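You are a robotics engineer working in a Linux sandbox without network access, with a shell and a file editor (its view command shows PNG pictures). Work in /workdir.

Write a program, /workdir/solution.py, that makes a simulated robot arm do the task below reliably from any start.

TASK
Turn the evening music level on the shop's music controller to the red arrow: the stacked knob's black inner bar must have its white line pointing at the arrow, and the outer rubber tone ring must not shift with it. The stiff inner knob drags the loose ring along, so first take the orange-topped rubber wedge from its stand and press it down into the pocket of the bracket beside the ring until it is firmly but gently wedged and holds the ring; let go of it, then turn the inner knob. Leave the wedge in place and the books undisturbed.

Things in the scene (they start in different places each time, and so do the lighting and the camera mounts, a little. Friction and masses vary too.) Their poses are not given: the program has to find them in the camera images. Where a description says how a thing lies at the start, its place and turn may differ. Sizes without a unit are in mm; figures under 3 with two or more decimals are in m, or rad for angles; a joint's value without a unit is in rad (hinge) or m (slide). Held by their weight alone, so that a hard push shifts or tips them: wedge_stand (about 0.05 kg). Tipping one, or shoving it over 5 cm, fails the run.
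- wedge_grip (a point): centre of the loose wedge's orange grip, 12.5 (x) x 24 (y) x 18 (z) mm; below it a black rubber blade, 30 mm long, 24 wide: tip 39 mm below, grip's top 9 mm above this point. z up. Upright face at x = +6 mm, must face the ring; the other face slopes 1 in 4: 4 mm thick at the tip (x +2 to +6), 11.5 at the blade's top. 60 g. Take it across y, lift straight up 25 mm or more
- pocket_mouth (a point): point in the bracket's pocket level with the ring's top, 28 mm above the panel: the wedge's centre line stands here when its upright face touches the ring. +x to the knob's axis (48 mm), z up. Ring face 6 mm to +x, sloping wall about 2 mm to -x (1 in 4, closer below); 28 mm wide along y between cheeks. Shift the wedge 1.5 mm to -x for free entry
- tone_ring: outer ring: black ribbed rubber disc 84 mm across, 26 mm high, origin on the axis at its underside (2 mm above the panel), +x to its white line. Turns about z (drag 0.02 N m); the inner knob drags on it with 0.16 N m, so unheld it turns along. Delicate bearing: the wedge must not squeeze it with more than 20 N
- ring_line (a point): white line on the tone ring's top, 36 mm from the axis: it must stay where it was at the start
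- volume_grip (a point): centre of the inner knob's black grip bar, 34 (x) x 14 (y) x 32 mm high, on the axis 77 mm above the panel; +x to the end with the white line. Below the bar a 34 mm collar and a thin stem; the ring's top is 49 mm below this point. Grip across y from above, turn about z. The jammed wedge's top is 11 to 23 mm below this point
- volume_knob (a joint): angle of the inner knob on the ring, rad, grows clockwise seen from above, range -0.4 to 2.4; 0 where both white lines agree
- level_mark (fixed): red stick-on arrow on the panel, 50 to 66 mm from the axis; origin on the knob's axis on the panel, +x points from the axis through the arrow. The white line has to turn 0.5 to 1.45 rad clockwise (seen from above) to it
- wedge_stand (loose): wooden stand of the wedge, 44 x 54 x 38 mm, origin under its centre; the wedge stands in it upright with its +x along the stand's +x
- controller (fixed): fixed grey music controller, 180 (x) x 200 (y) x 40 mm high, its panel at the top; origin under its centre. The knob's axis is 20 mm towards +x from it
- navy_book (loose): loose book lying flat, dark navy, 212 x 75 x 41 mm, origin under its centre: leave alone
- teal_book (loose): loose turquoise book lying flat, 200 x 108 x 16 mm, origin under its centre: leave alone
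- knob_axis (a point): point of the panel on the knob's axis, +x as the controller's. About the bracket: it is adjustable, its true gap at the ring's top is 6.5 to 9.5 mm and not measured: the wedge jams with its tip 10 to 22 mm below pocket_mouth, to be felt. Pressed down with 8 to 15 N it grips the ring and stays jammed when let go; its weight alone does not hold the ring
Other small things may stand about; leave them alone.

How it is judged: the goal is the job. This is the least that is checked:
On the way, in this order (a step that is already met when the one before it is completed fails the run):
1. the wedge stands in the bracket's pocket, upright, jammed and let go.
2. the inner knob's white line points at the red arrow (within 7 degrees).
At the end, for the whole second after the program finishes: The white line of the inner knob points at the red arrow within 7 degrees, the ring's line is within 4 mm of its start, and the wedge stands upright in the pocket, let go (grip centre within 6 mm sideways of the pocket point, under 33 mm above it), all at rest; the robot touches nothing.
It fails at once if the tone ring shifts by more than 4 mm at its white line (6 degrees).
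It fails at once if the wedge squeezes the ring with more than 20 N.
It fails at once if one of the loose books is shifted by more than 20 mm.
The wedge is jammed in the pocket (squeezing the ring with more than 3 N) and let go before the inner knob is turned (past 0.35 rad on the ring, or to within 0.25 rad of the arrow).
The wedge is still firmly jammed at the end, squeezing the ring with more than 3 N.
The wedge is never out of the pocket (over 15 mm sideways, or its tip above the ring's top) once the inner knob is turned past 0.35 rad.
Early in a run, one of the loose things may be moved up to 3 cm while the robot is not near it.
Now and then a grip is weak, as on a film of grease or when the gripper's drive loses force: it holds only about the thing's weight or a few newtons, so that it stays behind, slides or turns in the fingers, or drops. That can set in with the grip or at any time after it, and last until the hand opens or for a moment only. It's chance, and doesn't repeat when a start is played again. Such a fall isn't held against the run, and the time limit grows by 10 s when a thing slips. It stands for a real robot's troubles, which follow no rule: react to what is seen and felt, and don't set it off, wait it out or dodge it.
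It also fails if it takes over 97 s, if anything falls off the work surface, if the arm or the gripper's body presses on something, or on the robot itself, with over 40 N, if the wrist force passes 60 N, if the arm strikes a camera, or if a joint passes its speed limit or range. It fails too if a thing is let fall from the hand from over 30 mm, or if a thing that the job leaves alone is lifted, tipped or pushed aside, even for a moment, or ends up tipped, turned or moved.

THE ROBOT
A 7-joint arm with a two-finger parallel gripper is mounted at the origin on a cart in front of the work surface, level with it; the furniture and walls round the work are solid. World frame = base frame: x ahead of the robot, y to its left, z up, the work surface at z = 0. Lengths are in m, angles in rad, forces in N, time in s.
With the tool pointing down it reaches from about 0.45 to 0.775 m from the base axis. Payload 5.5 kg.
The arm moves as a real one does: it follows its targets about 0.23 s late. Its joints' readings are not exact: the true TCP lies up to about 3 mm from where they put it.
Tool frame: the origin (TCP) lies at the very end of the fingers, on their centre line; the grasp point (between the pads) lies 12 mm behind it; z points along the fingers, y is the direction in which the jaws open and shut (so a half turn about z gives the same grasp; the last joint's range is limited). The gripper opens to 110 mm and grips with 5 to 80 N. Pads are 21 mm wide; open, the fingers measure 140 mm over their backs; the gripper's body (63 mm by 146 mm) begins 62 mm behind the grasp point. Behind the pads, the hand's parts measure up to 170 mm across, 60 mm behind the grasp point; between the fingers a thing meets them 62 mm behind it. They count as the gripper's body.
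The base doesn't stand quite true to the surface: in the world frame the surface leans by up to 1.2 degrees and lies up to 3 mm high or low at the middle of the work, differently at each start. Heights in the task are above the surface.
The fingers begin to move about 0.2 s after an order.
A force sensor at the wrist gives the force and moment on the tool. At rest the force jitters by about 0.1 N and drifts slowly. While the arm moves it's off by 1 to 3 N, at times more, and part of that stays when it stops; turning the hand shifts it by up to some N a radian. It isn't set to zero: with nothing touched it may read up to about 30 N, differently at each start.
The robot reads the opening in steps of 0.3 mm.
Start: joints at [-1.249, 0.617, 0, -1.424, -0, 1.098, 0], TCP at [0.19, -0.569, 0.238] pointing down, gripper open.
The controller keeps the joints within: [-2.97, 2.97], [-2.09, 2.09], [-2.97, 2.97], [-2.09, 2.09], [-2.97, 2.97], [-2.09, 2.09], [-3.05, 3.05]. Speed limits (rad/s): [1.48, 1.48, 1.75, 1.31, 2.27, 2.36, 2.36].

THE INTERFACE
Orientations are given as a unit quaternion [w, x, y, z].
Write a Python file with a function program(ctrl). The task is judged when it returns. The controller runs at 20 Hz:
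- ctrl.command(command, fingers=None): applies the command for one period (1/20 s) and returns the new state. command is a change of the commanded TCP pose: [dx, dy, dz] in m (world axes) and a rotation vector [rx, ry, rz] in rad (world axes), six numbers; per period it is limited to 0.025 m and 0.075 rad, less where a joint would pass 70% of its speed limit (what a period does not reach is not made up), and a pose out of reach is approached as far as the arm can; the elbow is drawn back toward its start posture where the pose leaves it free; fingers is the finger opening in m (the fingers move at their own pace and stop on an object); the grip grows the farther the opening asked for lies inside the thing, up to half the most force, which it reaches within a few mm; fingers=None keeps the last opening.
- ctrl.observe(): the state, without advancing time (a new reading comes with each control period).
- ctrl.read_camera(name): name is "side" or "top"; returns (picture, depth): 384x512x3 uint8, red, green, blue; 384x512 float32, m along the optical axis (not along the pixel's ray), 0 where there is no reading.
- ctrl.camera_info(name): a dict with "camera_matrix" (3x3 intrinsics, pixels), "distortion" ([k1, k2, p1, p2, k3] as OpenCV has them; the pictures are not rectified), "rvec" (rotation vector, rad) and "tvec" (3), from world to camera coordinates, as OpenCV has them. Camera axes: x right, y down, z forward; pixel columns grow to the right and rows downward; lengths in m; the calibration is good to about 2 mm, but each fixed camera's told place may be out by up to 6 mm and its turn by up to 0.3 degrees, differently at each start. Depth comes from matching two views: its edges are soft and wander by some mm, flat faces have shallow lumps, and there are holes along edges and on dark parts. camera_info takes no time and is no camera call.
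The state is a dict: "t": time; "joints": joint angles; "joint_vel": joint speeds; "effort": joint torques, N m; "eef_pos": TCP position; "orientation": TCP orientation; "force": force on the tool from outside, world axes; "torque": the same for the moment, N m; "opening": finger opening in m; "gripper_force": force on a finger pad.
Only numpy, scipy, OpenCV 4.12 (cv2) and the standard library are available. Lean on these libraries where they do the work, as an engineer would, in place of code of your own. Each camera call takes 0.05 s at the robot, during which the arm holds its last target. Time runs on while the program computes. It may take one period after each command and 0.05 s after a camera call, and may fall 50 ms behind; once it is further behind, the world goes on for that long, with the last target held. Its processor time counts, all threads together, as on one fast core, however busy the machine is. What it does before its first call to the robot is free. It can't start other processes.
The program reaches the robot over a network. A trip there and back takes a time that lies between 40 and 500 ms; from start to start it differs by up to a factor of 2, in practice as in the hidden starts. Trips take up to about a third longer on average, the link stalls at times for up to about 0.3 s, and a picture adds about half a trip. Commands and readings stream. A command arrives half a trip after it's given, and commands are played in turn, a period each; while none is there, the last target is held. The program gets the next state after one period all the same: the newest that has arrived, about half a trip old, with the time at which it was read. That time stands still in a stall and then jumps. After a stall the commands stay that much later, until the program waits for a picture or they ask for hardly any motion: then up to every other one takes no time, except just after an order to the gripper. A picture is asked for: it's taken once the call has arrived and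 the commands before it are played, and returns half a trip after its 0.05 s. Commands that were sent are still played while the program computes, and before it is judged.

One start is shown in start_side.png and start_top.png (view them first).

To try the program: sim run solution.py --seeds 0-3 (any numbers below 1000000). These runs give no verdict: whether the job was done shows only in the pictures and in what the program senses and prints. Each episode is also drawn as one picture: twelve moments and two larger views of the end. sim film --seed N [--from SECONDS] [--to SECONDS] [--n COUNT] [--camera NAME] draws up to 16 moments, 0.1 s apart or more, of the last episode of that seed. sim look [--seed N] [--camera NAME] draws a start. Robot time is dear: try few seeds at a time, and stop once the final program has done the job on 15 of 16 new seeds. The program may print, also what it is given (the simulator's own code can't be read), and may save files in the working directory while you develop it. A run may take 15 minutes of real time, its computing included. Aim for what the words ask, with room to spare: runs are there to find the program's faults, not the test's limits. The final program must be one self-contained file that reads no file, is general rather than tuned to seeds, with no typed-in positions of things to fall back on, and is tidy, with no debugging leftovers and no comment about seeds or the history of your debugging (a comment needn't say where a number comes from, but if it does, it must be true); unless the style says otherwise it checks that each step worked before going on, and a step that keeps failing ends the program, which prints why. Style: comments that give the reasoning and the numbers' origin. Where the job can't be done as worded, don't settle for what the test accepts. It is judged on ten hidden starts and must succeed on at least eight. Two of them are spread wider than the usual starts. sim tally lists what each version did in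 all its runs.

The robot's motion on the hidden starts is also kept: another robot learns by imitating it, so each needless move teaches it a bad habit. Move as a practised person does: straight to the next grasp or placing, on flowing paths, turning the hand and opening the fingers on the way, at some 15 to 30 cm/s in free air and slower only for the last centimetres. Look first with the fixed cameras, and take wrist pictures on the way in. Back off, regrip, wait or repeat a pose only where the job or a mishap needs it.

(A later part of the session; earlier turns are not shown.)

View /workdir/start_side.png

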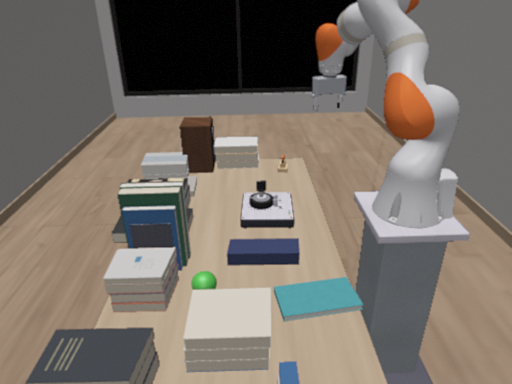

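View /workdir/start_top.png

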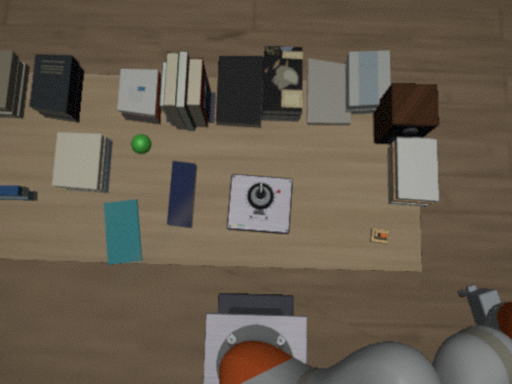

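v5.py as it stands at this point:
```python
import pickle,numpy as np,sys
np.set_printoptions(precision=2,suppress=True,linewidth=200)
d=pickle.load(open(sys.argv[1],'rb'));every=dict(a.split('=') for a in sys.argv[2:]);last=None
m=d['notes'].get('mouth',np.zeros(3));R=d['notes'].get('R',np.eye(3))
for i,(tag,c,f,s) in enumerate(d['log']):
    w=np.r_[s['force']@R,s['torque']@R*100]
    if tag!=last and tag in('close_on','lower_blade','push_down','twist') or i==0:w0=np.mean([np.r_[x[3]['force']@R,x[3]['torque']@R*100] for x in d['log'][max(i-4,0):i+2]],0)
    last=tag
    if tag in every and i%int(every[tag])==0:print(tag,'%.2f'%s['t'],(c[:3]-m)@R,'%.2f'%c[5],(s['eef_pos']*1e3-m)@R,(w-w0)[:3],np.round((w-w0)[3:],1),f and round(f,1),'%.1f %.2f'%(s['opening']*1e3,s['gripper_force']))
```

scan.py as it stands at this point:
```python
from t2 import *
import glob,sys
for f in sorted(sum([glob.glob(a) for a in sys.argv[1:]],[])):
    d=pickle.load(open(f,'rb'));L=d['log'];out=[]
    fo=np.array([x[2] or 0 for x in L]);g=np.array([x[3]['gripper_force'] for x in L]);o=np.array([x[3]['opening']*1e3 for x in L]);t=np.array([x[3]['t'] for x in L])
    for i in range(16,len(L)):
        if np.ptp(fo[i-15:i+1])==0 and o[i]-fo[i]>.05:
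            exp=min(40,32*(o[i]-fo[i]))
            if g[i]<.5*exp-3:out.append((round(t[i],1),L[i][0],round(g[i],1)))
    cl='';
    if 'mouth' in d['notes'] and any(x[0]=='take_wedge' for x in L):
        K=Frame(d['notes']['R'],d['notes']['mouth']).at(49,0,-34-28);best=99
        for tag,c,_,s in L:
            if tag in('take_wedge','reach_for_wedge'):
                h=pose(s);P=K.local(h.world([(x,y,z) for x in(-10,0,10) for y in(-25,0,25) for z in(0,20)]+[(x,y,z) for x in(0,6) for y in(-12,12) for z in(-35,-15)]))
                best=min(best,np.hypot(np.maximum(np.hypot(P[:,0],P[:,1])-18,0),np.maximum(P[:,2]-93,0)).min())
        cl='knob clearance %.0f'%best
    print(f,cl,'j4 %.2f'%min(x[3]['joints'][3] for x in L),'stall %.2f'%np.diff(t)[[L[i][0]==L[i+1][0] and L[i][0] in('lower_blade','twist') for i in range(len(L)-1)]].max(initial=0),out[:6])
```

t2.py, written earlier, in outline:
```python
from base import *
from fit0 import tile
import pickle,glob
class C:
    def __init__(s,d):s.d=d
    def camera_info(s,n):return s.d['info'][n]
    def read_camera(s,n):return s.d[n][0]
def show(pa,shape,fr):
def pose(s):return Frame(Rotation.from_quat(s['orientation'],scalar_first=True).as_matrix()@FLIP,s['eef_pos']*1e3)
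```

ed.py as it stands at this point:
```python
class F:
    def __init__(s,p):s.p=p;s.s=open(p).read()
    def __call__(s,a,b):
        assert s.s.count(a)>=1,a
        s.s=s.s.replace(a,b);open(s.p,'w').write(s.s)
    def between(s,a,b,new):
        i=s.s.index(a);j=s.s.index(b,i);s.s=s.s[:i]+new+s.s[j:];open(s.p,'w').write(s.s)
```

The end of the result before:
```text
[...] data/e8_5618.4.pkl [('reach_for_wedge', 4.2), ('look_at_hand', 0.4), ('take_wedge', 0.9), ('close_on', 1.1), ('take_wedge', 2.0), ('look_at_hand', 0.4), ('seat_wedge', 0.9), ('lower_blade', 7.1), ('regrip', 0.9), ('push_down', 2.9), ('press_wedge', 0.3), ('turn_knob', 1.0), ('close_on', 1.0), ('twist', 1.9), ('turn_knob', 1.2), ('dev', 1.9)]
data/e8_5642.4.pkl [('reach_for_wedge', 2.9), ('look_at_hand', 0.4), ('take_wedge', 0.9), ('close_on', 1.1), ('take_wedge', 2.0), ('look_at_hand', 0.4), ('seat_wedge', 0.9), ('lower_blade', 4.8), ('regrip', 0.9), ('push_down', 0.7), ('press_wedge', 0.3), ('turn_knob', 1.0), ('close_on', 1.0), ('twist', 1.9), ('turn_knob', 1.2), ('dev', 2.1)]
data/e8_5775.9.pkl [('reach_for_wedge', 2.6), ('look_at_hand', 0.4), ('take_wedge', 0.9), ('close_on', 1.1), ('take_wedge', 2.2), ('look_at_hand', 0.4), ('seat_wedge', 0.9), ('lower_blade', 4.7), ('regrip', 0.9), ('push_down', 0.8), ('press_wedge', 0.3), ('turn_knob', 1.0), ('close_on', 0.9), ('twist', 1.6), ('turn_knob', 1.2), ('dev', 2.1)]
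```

```bash
cd /workdir && export OMP_NUM_THREADS=1; python3 v5.py data/e8_5456.3.pkl regrip=2 push_down=2 press_wedge=1; echo; python3 v5.py data/e8_5520.6.pkl regrip=1 push_down=1 press_wedge=1; echo;  python3 v5.py data/e8_5456.3.pkl lower_blade=4; python3 scan.py 'data/e[678]*'
```

```text
regrip 19.38 [  1.61   2.78 -19.4 ] 1.13 [  1.57   2.63 -19.24] [ 1.58 -2.16  8.09] [-54.3 -31.7   0.8] 25.5 23.9 6.67
regrip 19.48 [  1.61   2.78 -19.4 ] 1.13 [  1.71   2.62 -19.56] [ 0.97 -2.6   9.73] [-57.1 -27.8   0.5] 25.5 23.9 6.67
regrip 19.58 [  1.61   2.78 -19.4 ] 1.13 [  1.85   2.62 -19.84] [ 0.99 -2.58 11.16] [-58.5 -22.4   0.7] 25.5 23.9 6.66
regrip 19.68 [  1.61   2.78 -19.4 ] 1.13 [  1.82   2.61 -19.75] [ 1.33 -2.27  4.29] [-50.8 -30.    1.5] 23.4 23.9 6.69
regrip 19.78 [  1.61   2.78 -19.4 ] 1.13 [  1.71   2.64 -19.67] [-0.37  0.36  1.52] [ 1.5 -0.7  0.3] 23.4 24.5 0.00
regrip 19.88 [  1.61   2.78 -19.4 ] 1.13 [  1.59   2.77 -19.55] [-0.3   0.15  1.42] [-0.1 -1.2  0.1] 23.4 25.3 0.00
regrip 19.98 [  1.61   2.78 -19.4 ] 1.13 [  1.59   2.78 -19.47] [-0.25  0.35  1.41] [ 0.2 -1.6  0.4] 23.4 25.6 0.00
regrip 20.08 [  1.61   2.78 -19.4 ] 1.13 [  1.59   2.69 -19.43] [-0.64 -1.72  1.93] [-35.1   2.3   0.1] 23.4 23.9 12.26
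regrip 20.18 [  1.61   2.78 -19.4 ] 1.13 [  1.59   2.68 -19.43] [-0.37 -1.16  1.33] [-27.4   0.2   0.8] 23.4 23.9 19.08
push_down 20.28 [  1.49   2.75 -19.55] 1.13 [  1.59   2.68 -19.42] [ 0.03  0.11 -0.13] [ 1.6 -0.4 -0.6] 23.4 23.9 19.11
push_down 20.38 [  1.26   2.7  -19.86] 1.13 [  1.59   2.68 -19.43] [ 0.12  0.31 -0.3 ] [ 3.7 -0.4 -0.2] 23.4 23.9 19.11
push_down 20.48 [  1.07   2.66 -20.1 ] 1.13 [  1.59   2.69 -19.42] [ 0.03  0.24 -0.3 ] [ 3.9 -1.4 -0.9] 23.4 23.9 19.11
push_down 20.58 [  1.06   2.66 -20.11] 1.13 [  1.6    2.69 -19.44] [0.33 0.25 0.68] [ 5.9 -3.3 -0.4] 23.4 23.9 19.11
push_down 20.68 [  1.07   2.66 -20.12] 1.13 [  1.58   2.68 -19.49] [0.67 0.34 3.66] [  7.  -11.   -0.4] 23.4 23.9 19.12
push_down 20.78 [  1.07   2.67 -20.13] 1.13 [  1.55   2.69 -19.59] [1.22 0.37 6.39] [  9.9 -20.5   0. ] 23.4 23.9 19.13
push_down 20.88 [  1.08   2.67 -20.14] 1.13 [  1.53   2.68 -19.66] [1.45 0.46 8.02] [ 11.7 -27.4  -0.1] 23.4 23.9 19.14
push_down 20.98 [  1.09   2.67 -20.15] 1.13 [  1.52   2.68 -19.7 ] [1.81 0.54 9.09] [ 12.9 -28.4  -0.5] 23.4 23.9 19.14
push_down 21.08 [  1.1    2.68 -20.16] 1.13 [  1.52   2.68 -19.72] [ 1.55  0.57 10.28] [ 13.2 -27.1  -0.4] 23.4 23.9 19.15
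push_down 21.18 [  1.11   2.68 -20.17] 1.13 [  1.52   2.69 -19.74] [ 1.64  0.53 10.25] [ 13.3 -27.9  -0.2] 23.4 23.9 19.15
push_down 21.28 [  1.12   2.69 -20.18] 1.13 [  1.52   2.69 -19.75] [ 1.6   0.57 10.51] [ 13.4 -25.5  -0.1] 23.4 23.9 19.15
push_down 21.38 [  1.13   2.69 -20.19] 1.13 [  1.52   2.7  -19.75] [ 1.19  0.69 11.1 ] [ 13.4 -22.1  -0.5] 23.4 23.9 19.15
push_down 21.48 [  1.14   2.7  -20.2 ] 1.13 [  1.53   2.7  -19.77] [ 1.29  0.68 10.93] [ 13.9 -22.2   0.2] 23.4 23.9 19.15
push_down 21.58 [  1.14   2.7  -20.21] 1.13 [  1.53   2.71 -19.78] [ 1.1   0.47 10.98] [ 13.5 -18.7  -0.3] 23.4 23.9 19.15
push_down 21.68 [  1.15   2.7  -20.22] 1.13 [  1.53   2.71 -19.78] [ 1.17  0.69 10.99] [ 13.8 -17.2   0.1] 23.4 23.9 19.15
push_down 21.78 [  1.16   2.71 -20.23] 1.13 [  1.53   2.71 -19.8 ] [ 0.89  0.53 10.82] [ 14.  -15.   -0.4] 23.4 23.9 19.15
push_down 21.88 [  1.16   2.71 -20.24] 1.13 [  1.53   2.72 -19.81] [ 0.68  0.64 11.61] [ 12.1 -10.7  -0.1] 23.4 23.9 19.15
push_down 21.98 [  1.16   2.72 -20.25] 1.13 [  1.53   2.71 -19.81] [ 0.85  0.42 11.32] [10.9 -8.5  0. ] 23.4 23.9 19.15
push_down 22.08 [  1.17   2.72 -20.26] 1.13 [  1.54   2.72 -19.82] [ 0.82  0.53 11.24] [  9.4 -10.5  -0.4] 23.4 23.9 19.15
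push_down 22.18 [  1.17   2.72 -20.27] 1.13 [  1.54   2.71 -19.83] [ 0.66  0.36 11.3 ] [ 9.2 -7.5  0.2] 23.4 23.9 19.15
push_down 22.28 [  1.17   2.73 -20.28] 1.13 [  1.54   2.71 -19.84] [ 0.52  0.28 12.03] [ 7.  -4.6  0.7] 23.4 23.9 19.15
push_down 22.38 [  1.17   2.73 -20.29] 1.13 [  1.54   2.72 -19.85] [ 0.54  0.52 12.44] [ 6.6 -3.7  0.2] 23.4 23.9 19.15
push_down 22.48 [  1.18   2.73 -20.3 ] 1.13 [  1.55   2.72 -19.85] [ 0.49  0.32 12.61] [ 5.5 -3.5 -0.3] 23.4 23.9 19.16
push_down 22.58 [  1.18   2.73 -20.31] 1.13 [  1.55   2.72 -19.85] [ 0.21  0.19 12.64] [ 4.9 -1.2 -0.4] 23.4 23.9 19.16
push_down 22.68 [  1.18   2.73 -20.32] 1.13 [  1.55   2.72 -19.86] [ 0.28  0.04 12.76] [3.7 0.9 0.2] 23.4 23.9 19.16
push_down 22.78 [  1.18   2.73 -20.33] 1.13 [  1.56   2.72 -19.88] [ 0.43  0.24 12.29] [ 4.6 -1.6 -0.2] 23.4 23.9 19.16
push_down 22.88 [  1.18   2.74 -20.34] 1.13 [  1.56   2.72 -19.89] [ 0.4   0.07 12.63] [ 4.3 -0.9 -0.1] 23.4 23.9 19.16
push_down 22.98 [  1.18   2.74 -20.35] 1.13 [  1.56   2.72 -19.89] [ 0.4   0.25 12.71] [ 3.4 -0.4  0.2] 23.4 23.9 19.16
push_down 23.07 [  1.18   2.74 -20.36] 1.13 [  1.56   2.73 -19.89] [ 0.48  0.26 12.56] [ 3.5  1.4 -0.7] 23.4 23.9 19.16
push_down 23.07 [  1.18   2.74 -20.37] 1.13 [  1.56   2.73 -19.89] [ 0.48  0.26 12.56] [ 3.5  1.4 -0.7] 23.4 23.9 19.16
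push_down 23.28 [  1.18   2.74 -20.38] 1.13 [  1.56   2.73 -19.9 ] [-0.02  0.07 13.37] [ 1.8  4.  -0.4] 23.4 23.9 19.16
push_down 23.38 [  1.17   2.74 -20.39] 1.13 [  1.57   2.72 -19.91] [ 0.08  0.07 13.6 ] [ 1.8  3.5 -1.2] 23.4 23.9 19.16
press_wedge 23.43 [  1.17   2.74 -20.39] 1.13 [  1.57   2.73 -19.91] [-0.01  0.2  13.6 ] [ 0.1  5.2 -0.4] 42.0 23.9 19.16
press_wedge 23.48 [  1.17   2.74 -20.39] 1.13 [  1.56   2.72 -19.91] [-0.03  0.12 13.9 ] [1.3 6.2 0.1] 42.0 23.9 19.16
press_wedge 23.53 [  1.17   2.74 -20.39] 1.13 [  1.57   2.73 -19.91] [ 0.01 -0.06 13.75] [ 1.4  5.5 -0.1] 42.0 23.9 19.17
press_wedge 23.58 [  1.17   2.74 -20.39] 1.13 [  1.57   2.73 -19.91] [-0.1  -0.16 13.86] [ 0.8  6.9 -0.6] 42.0 23.9 19.17
press_wedge 23.63 [  1.17   2.74 -20.39] 1.13 [  1.57   2.73 -19.92] [-0.09  0.03 13.93] [ 0.7  7.5 -0.7] 42.0 23.9 19.17
press_wedge 23.68 [  1.17   2.74 -20.39] 1.13 [  1.57   2.72 -19.92] [-0.01  0.04 14.29] [0.5 8.6 0.1] 42.0 23.9 19.17

regrip 19.02 [  1.12   3.73 -14.67] 1.02 [  0.89   3.75 -14.5 ] [-0.07 -0.49  6.1 ] [-11.3   1.4  -3. ] 25.5 23.9 6.23
regrip 19.07 [  1.12   3.73 -14.67] 1.02 [  0.92   3.73 -14.67] [-0.7  -0.37  7.71] [-10.1  14.7  -4.4] 25.5 23.9 6.13
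regrip 19.12 [  1.12   3.73 -14.67] 1.02 [  0.95   3.73 -14.84] [-1.58 -0.34  8.95] [-15.3  26.7  -4.3] 25.5 23.9 5.92
regrip 19.17 [  1.12   3.73 -14.67] 1.02 [  0.99   3.73 -15.01] [-1.66 -0.97 11.01] [-23.6  38.9  -1.5] 25.5 23.9 5.85
regrip 19.22 [  1.12   3.73 -14.67] 1.02 [  1.04   3.73 -15.17] [-1.84 -1.44 11.95] [-25.6  43.7   1. ] 25.5 23.9 5.85
regrip 19.27 [  1.12   3.73 -14.67] 1.02 [  1.04   3.72 -15.2 ] [-2.18 -0.69 10.54] [-19.1  49.3   0.1] 23.4 23.9 5.89
regrip 19.32 [  1.12   3.73 -14.67] 1.02 [  1.03   3.71 -15.14] [-1.83 -0.37  4.48] [-14.2  32.6  -0.7] 23.4 23.9 5.87
regrip 19.37 [  1.12   3.73 -14.67] 1.02 [  1.     3.71 -15.09] [-1.29 -0.14  0.95] [-9.2 16.5 -0.4] 23.4 23.9 5.86
regrip 19.42 [  1.12   3.73 -14.67] 1.02 [  1.01   3.7  -15.01] [-0.66  0.11  0.22] [-0.   1.8  0.5] 23.4 24.2 0.00
regrip 19.47 [  1.12   3.73 -14.67] 1.02 [  1.07   3.73 -14.91] [-0.09  0.1   0.54] [ 0.4 -1.9  0. ] 23.4 25.0 0.00
regrip 19.52 [  1.12   3.73 -14.67] 1.02 [  1.1    3.73 -14.84] [0.09 0.27 0.45] [-0.1 -0.9 -0.2] 23.4 25.3 0.00
regrip 19.57 [  1.12   3.73 -14.67] 1.02 [  1.1    3.73 -14.78] [-0.37  0.33  0.49] [-0.2 -0.9  0.6] 23.4 25.6 0.00
regrip 19.62 [  1.12   3.73 -14.67] 1.02 [  1.11   3.74 -14.75] [-0.3   0.23  0.61] [ 0.2 -1.   0.2] 23.4 25.6 0.00
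regrip 19.67 [  1.12   3.73 -14.67] 1.02 [  1.11   3.74 -14.72] [-0.16  0.2   0.8 ] [ 0.7 -1.4  0.8] 23.4 25.0 0.00
regrip 19.72 [  1.12   3.73 -14.67] 1.02 [  1.11   3.73 -14.71] [-0.22 -0.34  0.78] [-17.4  -0.5   1.5] 23.4 23.9 1.11
regrip 19.77 [  1.12   3.73 -14.67] 1.02 [  1.11   3.72 -14.7 ] [-0.22  0.04 -0.08] [-3.4 -3.5  0.3] 23.4 23.9 18.57
regrip 19.82 [  1.12   3.73 -14.67] 1.02 [  1.11   3.71 -14.7 ] [ 0.03 -0.07 -0.11] [-4.9 -3.5  0.2] 23.4 23.9 19.32
regrip 19.87 [  1.12   3.73 -14.67] 1.02 [  1.11   3.72 -14.7 ] [-0.1  -0.04 -0.34] [-3.9 -4.9  0.8] 23.4 23.9 19.36
regrip 19.92 [  1.12   3.73 -14.67] 1.02 [  1.11   3.72 -14.7 ] [-0.14 -0.09 -0.51] [-5.5 -5.1 -0.3] 23.4 23.9 19.36
push_down 19.97 [  1.     3.71 -14.82] 1.02 [  1.11   3.72 -14.7 ] [0.01 0.03 0.  ] [ 0.5 -0.9 -0.1] 23.4 23.9 19.36
push_down 20.02 [  0.89   3.68 -14.97] 1.02 [  1.1    3.72 -14.7 ] [ 0.13  0.18 -0.19] [-0.1 -0.9  0.1] 23.4 23.9 19.36
push_down 20.07 [  0.77   3.65 -15.12] 1.02 [  1.11   3.72 -14.7 ] [-0.01  0.03 -0.43] [-0.2 -0.9 -0.3] 23.4 23.9 19.36
push_down 20.12 [  0.65   3.62 -15.27] 1.02 [  1.1    3.72 -14.7 ] [-0.05 -0.05 -0.32] [ 0.  -1.9 -0.2] 23.4 23.9 19.36
push_down 20.17 [  0.58   3.6  -15.37] 1.02 [  1.11   3.72 -14.7 ] [ 0.04 -0.17 -0.27] [-0.5 -1.7 -0.3] 23.4 23.9 19.36
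push_down 20.22 [  0.58   3.6  -15.38] 1.02 [  1.11   3.72 -14.69] [ 0.12  0.1  -0.15] [ 0.4 -1.2 -0.4] 23.4 23.9 19.36
push_down 20.27 [  0.58   3.6  -15.38] 1.02 [  1.11   3.72 -14.71] [-0.07  0.27  0.84] [ 0.5 -1.2  0.7] 23.4 23.9 19.36
push_down 20.32 [  0.58   3.6  -15.39] 1.02 [  1.12   3.72 -14.73] [0.34 0.27 2.74] [ 1.5 -3.6 -0.3] 23.4 23.9 19.36
push_down 20.37 [  0.58   3.6  -15.39] 1.02 [  1.1    3.72 -14.75] [0.17 0.25 5.35] [ 0.5 -0.  -0.2] 23.4 23.9 19.37
push_down 20.42 [  0.58   3.6  -15.4 ] 1.02 [  1.09   3.71 -14.78] [0.27 0.36 8.64] [ 1.8  5.5 -0.2] 23.4 23.9 19.37
push_down 20.47 [  0.58   3.6  -15.4 ] 1.02 [  1.08   3.71 -14.82] [ 0.46  0.22 11.05] [2.  7.6 0.2] 23.4 23.9 19.38
push_down 20.52 [  0.57   3.6  -15.41] 1.02 [  1.07   3.71 -14.86] [ 0.36  0.21 13.24] [2.8 8.4 0.5] 23.4 23.9 19.38
push_down 20.57 [  0.57   3.6  -15.41] 1.02 [  1.05   3.71 -14.9 ] [ 0.29  0.2  14.07] [ 3.4  7.6 -0.3] 23.4 23.9 19.38
push_down 20.62 [  0.57   3.61 -15.42] 1.02 [  1.04   3.71 -14.92] [ 0.26  0.06 15.75] [ 2.9 10.4 -0.5] 23.4 23.9 19.39
press_wedge 20.67 [  0.57   3.61 -15.42] 1.02 [  1.04   3.7  -14.94] [ 0.12 -0.04 16.13] [ 3.  10.4  0.2] 42.0 23.9 19.39
press_wedge 20.72 [  0.57   3.61 -15.42] 1.02 [  1.04   3.7  -14.96] [ 0.14  0.03 17.02] [ 3.  11.2  0. ] 42.0 23.9 19.39
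press_wedge 20.77 [  0.57   3.61 -15.42] 1.02 [  1.04   3.7  -14.96] [ 0.46 -0.01 16.04] [1.6 4.5 0.6] 42.0 23.9 19.39
press_wedge 20.82 [  0.57   3.61 -15.42] 1.02 [  1.04   3.7  -14.99] [ 0.63  0.03 16.24] [2.9 4.9 1.4] 42.0 23.9 19.39
press_wedge 20.87 [  0.57   3.61 -15.42] 1.02 [  1.04   3.7  -15.  ] [ 0.31  0.02 17.23] [2.4 7.1 0.9] 42.0 23.9 19.39
press_wedge 20.92 [  0.57   3.61 -15.42] 1.02 [  1.03   3.7  -15.  ] [ 0.33 -0.17 17.43] [2.2 9.1 0.9] 42.0 23.9 19.39

lower_blade 12.08 [-0. -0.  4.] 1.13 [-0.05 -0.02  5.3 ] [-0.22 -0.19  0.2 ] [ 0.2  0.  -0.5] 23.8 23.6 39.98
lower_blade 12.28 [ 0.  -0.   3.1] 1.13 [-0.04 -0.    4.24] [-0.4   0.1   0.92] [-0.3 -0.4  0.6] 23.8 23.9 6.50
lower_blade 12.48 [ 0.   -0.    2.04] 1.13 [-0.02 -0.    3.97] [-0.37  0.34  0.84] [ 0.5 -0.3  0.8] 23.8 23.9 6.50
lower_blade 12.68 [ 0.   -0.    1.46] 1.13 [-0.02 -0.    3.23] [-0.3  -0.11  0.64] [ 0.2 -0.4  0.4] 23.8 23.9 6.50
lower_blade 12.88 [0.   0.   0.51] 1.13 [-0.03 -0.01  2.32] [-0.18  0.06  0.8 ] [-0.1 -1.  -0. ] 23.8 23.9 6.50
lower_blade 13.08 [ 0.   -0.   -0.22] 1.13 [-0.02 -0.    1.58] [-0.58 -0.07  1.21] [-0.3 -1.4 -0.6] 23.8 23.9 6.50
lower_blade 13.28 [ 0.    0.   -1.08] 1.13 [-0.03 -0.    0.71] [-0.34 -0.22  1.14] [ 0.  -1.6 -0.2] 23.8 23.9 6.50
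lower_blade 13.48 [ 0.   -0.   -1.88] 1.13 [-0.02 -0.01 -0.08] [-0.47 -0.05  0.8 ] [-0.4 -1.2 -0.1] 23.8 23.9 6.50
lower_blade 13.68 [ 0.   0.  -2.7] 1.13 [-0.03 -0.   -0.91] [-0.45  0.07  1.13] [ 0.7 -0.8 -0.6] 23.8 23.9 6.50
lower_blade 13.88 [ 0.   -0.   -3.51] 1.13 [-0.02 -0.   -1.71] [-0.54  0.16  0.92] [-0.2 -1.3  0.3] 23.8 23.9 6.50
lower_blade 14.08 [ 0.   -0.   -4.33] 1.13 [-0.03 -0.   -2.53] [-0.65 -0.05  0.72] [ 0.4 -1.4  0.5] 23.8 23.9 6.50
lower_blade 14.28 [ 0.    0.25 -5.15] 1.13 [-0.03 -0.   -3.35] [-0.41  0.11  0.34] [ 0.9 -0.8 -0.7] 23.8 23.9 6.50
lower_blade 14.48 [-0.    1.25 -5.96] 1.13 [-0.03 -0.   -4.16] [-0.26  0.13  0.32] [ 0.5 -0.2  0.9] 23.8 23.9 6.50
lower_blade 14.68 [-0.    1.43 -6.5 ] 1.13 [-0.02  0.26 -4.98] [-0.12 -0.04  0.11] [0.2 1.2 0. ] 23.8 23.9 6.50
lower_blade 14.88 [-0.    2.11 -6.5 ] 1.13 [-0.03  0.95 -5.79] [-0.5  -0.21  0.41] [ 0.4 -1.4 -0.9] 23.8 23.9 6.50
lower_blade 15.08 [-0.    2.56 -6.5 ] 1.13 [-0.03  1.37 -6.34] [-0.82 -0.12  0.59] [ 0.3 -1.2 -0. ] 23.8 23.9 6.50
lower_blade 15.28 [-0.   3.1 -6.5] 1.13 [-0.03  1.94 -6.49] [-0.27  0.06  0.61] [ 0.3 -0.8  0.9] 23.8 23.9 6.50
lower_blade 15.48 [-0.    3.63 -6.5 ] 1.13 [-0.03  2.45 -6.52] [-0.3   0.36  0.62] [ 0.  -0.3  0.3] 23.8 23.9 6.50
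lower_blade 15.68 [-0.01  4.11 -6.5 ] 1.13 [-0.03  2.88 -6.52] [-0.49 -1.77  1.18] [-43.5   0.5   0.3] 23.8 23.9 6.81
lower_blade 15.88 [-0.01  2.78 -7.4 ] 1.13 [-0.03  3.16 -6.51] [-0.48 -4.9   2.21] [-113.6    5.6    0.1] 23.8 23.9 7.41
lower_blade 16.08 [-0.01  2.78 -8.51] 1.13 [ 0.01  3.03 -6.56] [-0.73 -4.4   2.83] [-99.1   6.4   0.1] 23.8 23.9 7.03
lower_blade 16.28 [-0.02  2.78 -9.  ] 1.13 [ 0.01  2.78 -7.24] [-0.73 -2.    1.5 ] [-38.9   1.2  -0.1] 23.8 23.9 6.66
lower_blade 16.48 [-0.02  2.78 -9.98] 1.13 [-0.02  2.71 -8.17] [-0.49 -1.02  1.28] [-25.   -1.    0.4] 23.8 23.9 6.61
lower_blade 16.68 [ -0.02   2.78 -10.69] 1.13 [-0.03  2.71 -8.89] [ 0.05 -0.94  1.76] [-21.6  -0.6   0.5] 23.8 23.9 6.59
lower_blade 16.88 [ -0.02   2.78 -11.55] 1.13 [-0.03  2.72 -9.76] [-0.21 -0.71  1.26] [-18.2  -0.5   0. ] 23.8 23.9 6.57
lower_blade 17.08 [ -0.02   2.78 -12.35] 1.13 [ -0.03   2.72 -10.53] [-0.16 -0.68  1.02] [-15.2  -0.5   0.4] 23.8 23.9 6.56
lower_blade 17.28 [ -0.02   2.78 -13.15] 1.13 [ -0.04   2.72 -11.36] [-0.48 -0.55  1.29] [-16.3  -0.3   0.7] 23.8 23.9 6.56
lower_blade 17.48 [ -0.02   2.78 -13.97] 1.13 [ -0.04   2.71 -12.17] [-0.33 -0.45  1.6 ] [-18.2  -0.7   0.8] 23.8 23.9 6.56
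lower_blade 17.68 [ -0.02   2.78 -14.76] 1.13 [  0.     2.71 -12.96] [ 0.12 -0.82  2.03] [-20.1  -8.5  -0.3] 23.8 23.9 6.58
lower_blade 17.88 [  0.13   2.78 -15.53] 1.13 [  0.08   2.71 -13.72] [ 0.3  -1.17  2.8 ] [-22.8 -20.4   1.3] 23.8 23.9 6.59
lower_blade 18.08 [  0.34   2.78 -16.29] 1.13 [  0.17   2.71 -14.47] [ 1.11 -1.22  3.91] [-25.7 -32.9   1. ] 23.8 23.9 6.60
lower_blade 18.28 [  0.55   2.78 -17.03] 1.13 [  0.34   2.7  -15.22] [ 1.27 -1.29  4.03] [-28.6 -38.1   1.3] 23.8 23.9 6.60
lower_blade 18.48 [  0.76   2.78 -17.78] 1.13 [  0.54   2.69 -15.97] [ 1.4  -1.67  3.99] [-31.3 -39.2   1.5] 23.8 23.9 6.61
lower_blade 18.68 [  0.98   2.78 -18.53] 1.13 [  0.76   2.67 -16.71] [ 1.49 -1.86  4.05] [-35.1 -39.2   1.4] 23.8 23.9 6.62
lower_blade 18.88 [  1.19   2.78 -19.27] 1.13 [  0.98   2.65 -17.46] [ 1.43 -1.74  4.5 ] [-41.4 -39.8   1.1] 23.8 23.9 6.63
lower_blade 19.08 [  1.4    2.78 -20.01] 1.13 [  1.2    2.64 -18.2 ] [ 1.58 -2.23  4.81] [-45.2 -38.3   1.6] 23.8 23.9 6.64
lower_blade 19.28 [  1.61   2.78 -20.74] 1.13 [  1.44   2.62 -18.9 ] [ 1.38 -2.4   6.57] [-52.3 -34.9   0.9] 23.8 23.9 6.66
data/e6_5330.3.pkl knob clearance 27 j4 -1.75 stall 0.06 []
data/e6_5441.2.pkl knob clearance 38 j4 -1.54 stall 0.05 []
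data/e6_5488.7.pkl knob clearance 28 j4 -1.94 stall 0.06 []
data/e6_5653.5.pkl knob clearance 36 j4 -1.57 stall 0.05 []
data/e7_5330.3.pkl knob clearance 24 j4 -1.75 stall 0.06 []
data/e7_5441.2.pkl knob clearance 38 j4 -1.54 stall 0.05 []
data/e7_5488.7.pkl knob clearance 28 j4 -1.94 stall 0.06 []
data/e7_5653.5.pkl knob clearance 40 j4 -1.57 stall 0.22 []
data/e8_5344.4.pkl knob clearance 20 j4 -1.87 stall 0.05 []
data/e8_5414.8.pkl knob clearance 37 j4 -1.82 stall 0.06 []
data/e8_5456.3.pkl knob clearance 41 j4 -1.70 stall 0.05 []
data/e8_5491.6.pkl knob clearance 41 j4 -1.93 stall 0.06 []
data/e8_5506.6.pkl knob clearance 7 j4 -1.99 stall 0.05 []
data/e8_5512.3.pkl knob clearance 48 j4 -1.94 stall 0.05 []
data/e8_5520.6.pkl knob clearance 37 j4 -1.89 stall 0.05 []
data/e8_5521.0.pkl knob clearance 4 j4 -2.00 stall 0.05 []
data/e8_5583.8.pkl knob clearance 25 j4 -1.81 stall 0.05 []
data/e8_5618.4.pkl knob clearance 33 j4 -1.70 stall 0.06 []
data/e8_5642.4.pkl knob clearance 14 j4 -1.91 stall 0.05 []
data/e8_5775.9.pkl knob clearance 11 j4 -1.65 stall 0.05 []
```

```bash
cd /workdir && export OMP_NUM_THREADS=1; cat > mv.py <<'E'
from t2 import *
import sys
ims=[]
for f in sorted(glob.glob(sys.argv[1])):
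    d=pickle.load(open(f,'rb'));V=[r[0].astype(float) for t,n,r,s,i in d['pics'] if n=='top']
    if len(V)<2:continue
    ims.append(np.clip(.4*V[0]+2*abs(V[-1]-V[0]),0,255)[100:300])
cv2.imwrite('pics/a.png',tile(ims,3))
E
python3 mv.py 'data/e8*'; grep -n "def tile" -A8 fit0.py
```

View /workdir/pics/a.png

```text
43:def tile(ims,n):
44-    H=max(i.shape[0] for i in ims);W=max(i.shape[1] for i in ims);o=np.zeros((H*(-(-len(ims)//n)),W*n,3))
45-    for k,i in enumerate(ims):o[k//n*H:k//n*H+i.shape[0],k%n*W:k%n*W+i.shape[1]]=i
46-    return np.clip(o,0,255).astype(np.uint8)[...,::-1]
47-def wedge(z=0,x=0): return prism(rect(x+2,x+6,12,z-39),rect(x-5.5,x+6,12,z-9))+box(6.25,12,z-9,z+9,x-.25)
48-def stand(hb=14,ux=13,uy=19,hg=57,wx=0,ox=0,hu=38):
49-    k=np.clip((hg-9-hu)/30,0,1)
50-    return box(22,27,0,hb)+box(ux,uy,hb,hu,ox)+prism(rect(wx-5.5+7.5*k,wx+6,12,hu),rect(wx-5.5,wx+6,12,hg-9))+box(6.25,12,hg-9,hg+9,wx-.25)
51-def controller(px=88,py=98,cap=31,z0=4,rr=42,wx0=-39,wx1=-30,wy=18,wz=68,cx=-21,cz=66,bx=90,by=100,col=17,ck=4):
```

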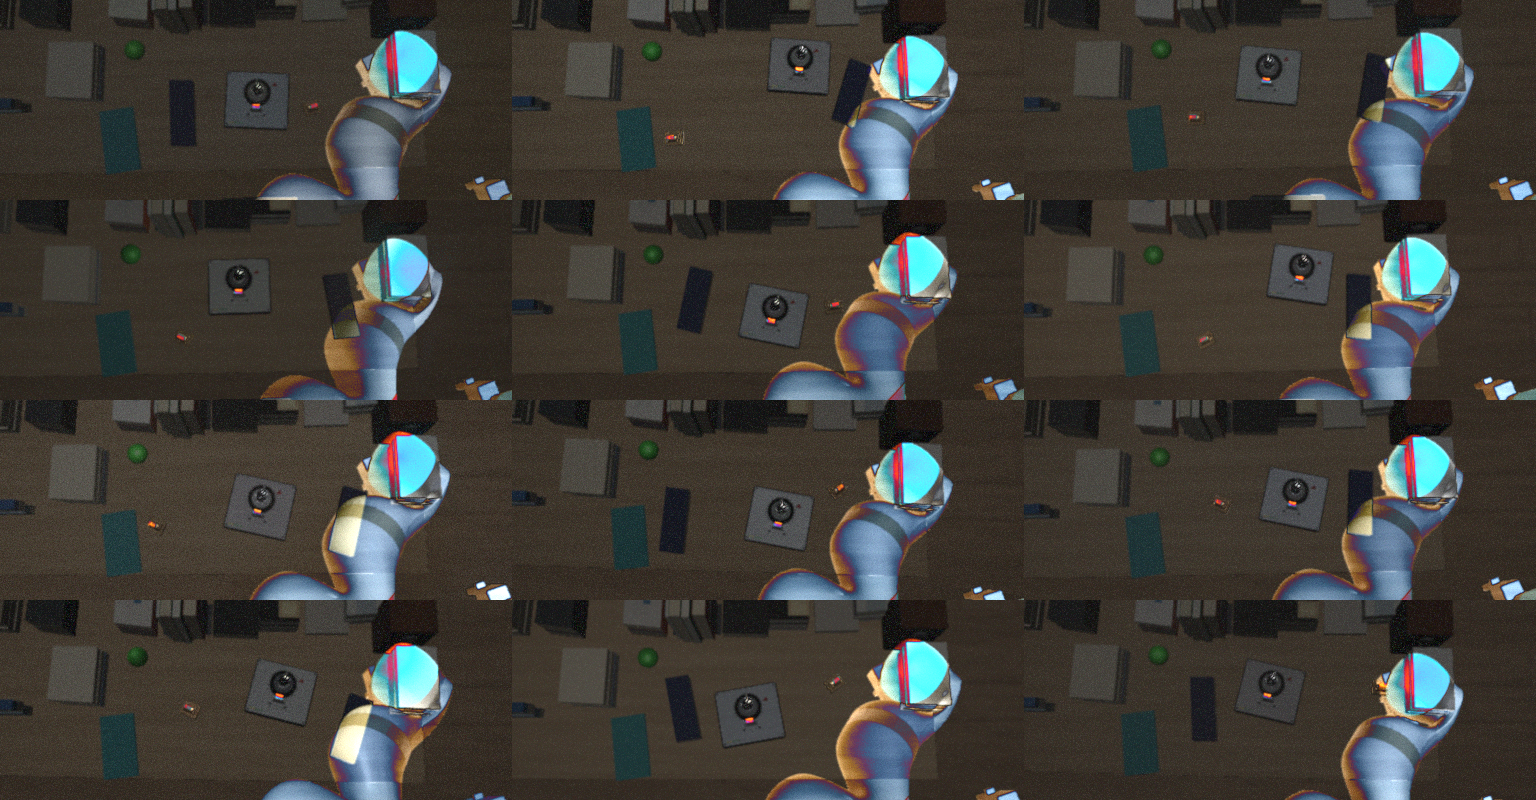

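```bash
cd /workdir && export OMP_NUM_THREADS=1; cp base.py base0.py; cp job.py job0.py; cat > ed1.py <<'E'
from ed import F
b=F('base.py')
b("(g < 0.76 * r)","(g < 0.8 * r)")
b("""        corners = self.camera.project(frame.world(np.vstack(merged(shape)[0])))
        self.corner =""","""        vertices = frame.world(np.vstack(merged(shape)[0]))
        corners = self.camera.project(vertices)
        self.corner =""")
b("""        self.mask = ndimage.binary_dilation(self.coverage(shape, frame)[..., 0] < 0.5, iterations=margin)
""","""        self.mask = ndimage.binary_dilation(self.coverage(shape, frame)[..., 0] < 0.5, iterations=margin)
        if backdrop is None:  # a thing on the surface: leave out whatever stands well in front of it
            eye = self.camera.frame.p
            nearest = np.linalg.norm(vertices - eye, axis=1).min()
            self.mask &= ~ndimage.binary_dilation(np.linalg.norm(view.cloud[self.window] - eye, axis=2) < nearest - 40)
            if self.mask.sum() < 20:
                raise Failure(f"what is looked for is hidden from the {self.camera.name} camera")
""")
j=F('job.py')
j("self.wedge().at(z=46)","self.wedge().at(z=58)")
j("hover.world([0, 0, 70])]","hover.world([0, 0, 60])]")
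E
python3 ed1.py; cat > t4.py <<'E'
from t2 import *
import sys
ims=[]
for f in sorted(glob.glob('data/e8*')+glob.glob('data/e7*')):
    d=pickle.load(open(f,'rb'));top,side=Camera(C(d),'top'),Camera(C(d),'side')
    S=[View(side,*r) for t,n,r,s,i in d['pics'] if n=='side'];vt=[View(top,*r) for t,n,r,s,i in d['pics'] if n=='top'][0]
    Tt,Ts=vt.table(),S[0].table();w=find_wedge(vt,Tt)
    w2,e=fit_on_table(S[0],STAND,Ts.at(*Ts.local(w.p)[:2],58,w.yaw),[(x,y,0) for x in range(-9,10,3) for y in range(-15,16,5)],yaw_step=.06)
    out=[]
    for view in S[:2]:
        near = view.orange() & (np.linalg.norm(view.cloud - w2.p, axis=2) < 70)
        n2=view.orange()&(np.linalg.norm(np.cross(side.rays/np.linalg.norm(side.rays,axis=2,keepdims=True),w2.p-side.frame.p),axis=2)<50)
        if near.sum()<3: out.append((near.sum(),n2.sum()));continue
        guess = Ts.at(*side.meet(near, Ts, STAND_GRIP), STAND_GRIP, w.yaw+.2)
        search = [(0, y, a) for y in (-5, 0, 5) for a in (-0.5, -0.25, 0, 0.25, 0.5)]
        seen, rest = fit_on_table(view, STAND, guess, search, yaw_step=0.06)
        out.append((int(near.sum()),int(n2.sum()),round(float(np.median(Ts.local(view.cloud[near])[:,2]))),(guess.p-w2.p)[:2],(seen.p-w2.p)[:2],round(float(seen.yaw-w.yaw),2)))
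    print(f[5:-4],w.p[:2].round(),'%.2f'%(w2.yaw-w.yaw),*out)
    pa=Patch(S[1],STAND,w2,margin=8);o=pa.picture.copy();o[~pa.mask]*=.5;ims.append(cv2.resize(o,None,fx=6,fy=6,interpolation=0))
cv2.imwrite('pics/a.png',tile(ims,6))
E
python3 t4.py
```

View /workdir/pics/a.png

```text
e7_5330.3 [492. 176.] -0.02 (37, 40, 55, array([ 0.91, -0.09]), array([0.09, 0.06]), -0.03) (37, 37, 55, array([ 0.91, -0.09]), array([0.3 , 0.35]), -0.03)
e7_5441.2 [ 491. -356.] -0.02 (11, 17, 52, array([0.26, 9.71]), array([-0.05, -0.01]), -0.02) (6, 16, 52, array([ 0.29, 12.82]), array([-0.12, -0.05]), -0.02)
e7_5488.7 [ 436. -172.] 0.01 (21, 23, 57, array([0.44, 5.3 ]), array([0.06, 0.22]), 0.01) (21, 23, 54, array([0.44, 5.3 ]), array([-0.03,  0.08]), 0.02)
e7_5653.5 [547. 240.] 0.02 (39, 41, 59, array([-0.21,  2.75]), array([-0.01,  0.02]), 0.02) (41, 41, 55, array([-0.22,  1.95]), array([-0.01,  0.01]), 0.02)
e8_5344.4 [ 486. -169.] -0.11 (19, 24, 56, array([ -2.51, -21.7 ]), array([ -1.69, -23.16]), 0.02) (19, 24, 55, array([ -1.42, -19.87]), array([ -2.11, -23.2 ]), 0.05)
e8_5414.8 [396. 311.] -0.00 (42, 42, 61, array([ 0.01, -0.7 ]), array([-0.02, -0.  ]), -0.0) (35, 41, 61, array([1.03, 0.98]), array([0.  , 0.04]), -0.0)
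e8_5456.3 [471. 285.] 0.01 (37, 43, 57, array([-0.49,  3.17]), array([0.01, 0.01]), 0.01) (39, 43, 57, array([-0.36,  2.32]), array([0.01, 0.06]), 0.02)
e8_5491.6 [409. 220.] 0.11 (36, 37, 57, array([0.43, 2.87]), array([-0.07,  0.03]), 0.12) (35, 37, 58, array([0.66, 3.41]), array([-0.07,  0.03]), 0.12)
e8_5506.6 [ 510. -193.] 0.01 (10, 15, 55, array([1.99, 1.37]), array([-0.07,  0.02]), 0.01) (9, 15, 57, array([1.86, 3.9 ]), array([ 0.03, -0.56]), 0.01)
e8_5512.3 [406. 228.] 0.01 (41, 44, 57, array([-0.02,  2.12]), array([0.01, 0.01]), 0.01) (42, 45, 57, array([-0.13,  1.66]), array([ 0.01, -0.04]), 0.01)
e8_5520.6 [453. 333.] 0.02 (45, 45, 60, array([-0.38, -0.53]), array([-0.01, -0.04]), 0.02) (43, 44, 61, array([-0.44,  0.13]), array([-0.  , -0.07]), 0.02)
e8_5521.0 [ 573. -229.] -0.01 (21, 21, 58, array([ 0.47, -0.66]), array([ 0.11, -0.02]), -0.0) (20, 21, 60, array([0.51, 0.51]), array([ 0.1, -0. ]), 0.0)
e8_5583.8 [530. 201.] 0.02 (29, 36, 60, array([-0.24,  3.22]), array([-0.03, -0.04]), 0.02) (30, 36, 59, array([-0.76,  2.13]), array([-0.08, -0.05]), 0.02)
e8_5618.4 [511. 219.] -0.16 (38, 41, 58, array([6.88, 1.89]), array([ 6.43, -2.61]), -0.01) (37, 39, 59, array([7.58, 1.59]), array([ 6.47, -2.46]), -0.0)
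e8_5642.4 [ 604. -203.] 0.01 (19, 24, 58, array([0.41, 1.41]), array([-0.02,  0.04]), 0.01) (19, 24, 57, array([-0.55,  4.4 ]), array([-0.  ,  0.01]), 0.01)
e8_5775.9 [ 606. -332.] 0.00 (15, 16, 54, array([1.12, 6.22]), array([ 0.07, -0.88]), 0.0) (14, 17, 57, array([-0.11,  7.93]), array([ 0.04, -0.6 ]), 0.01)
```

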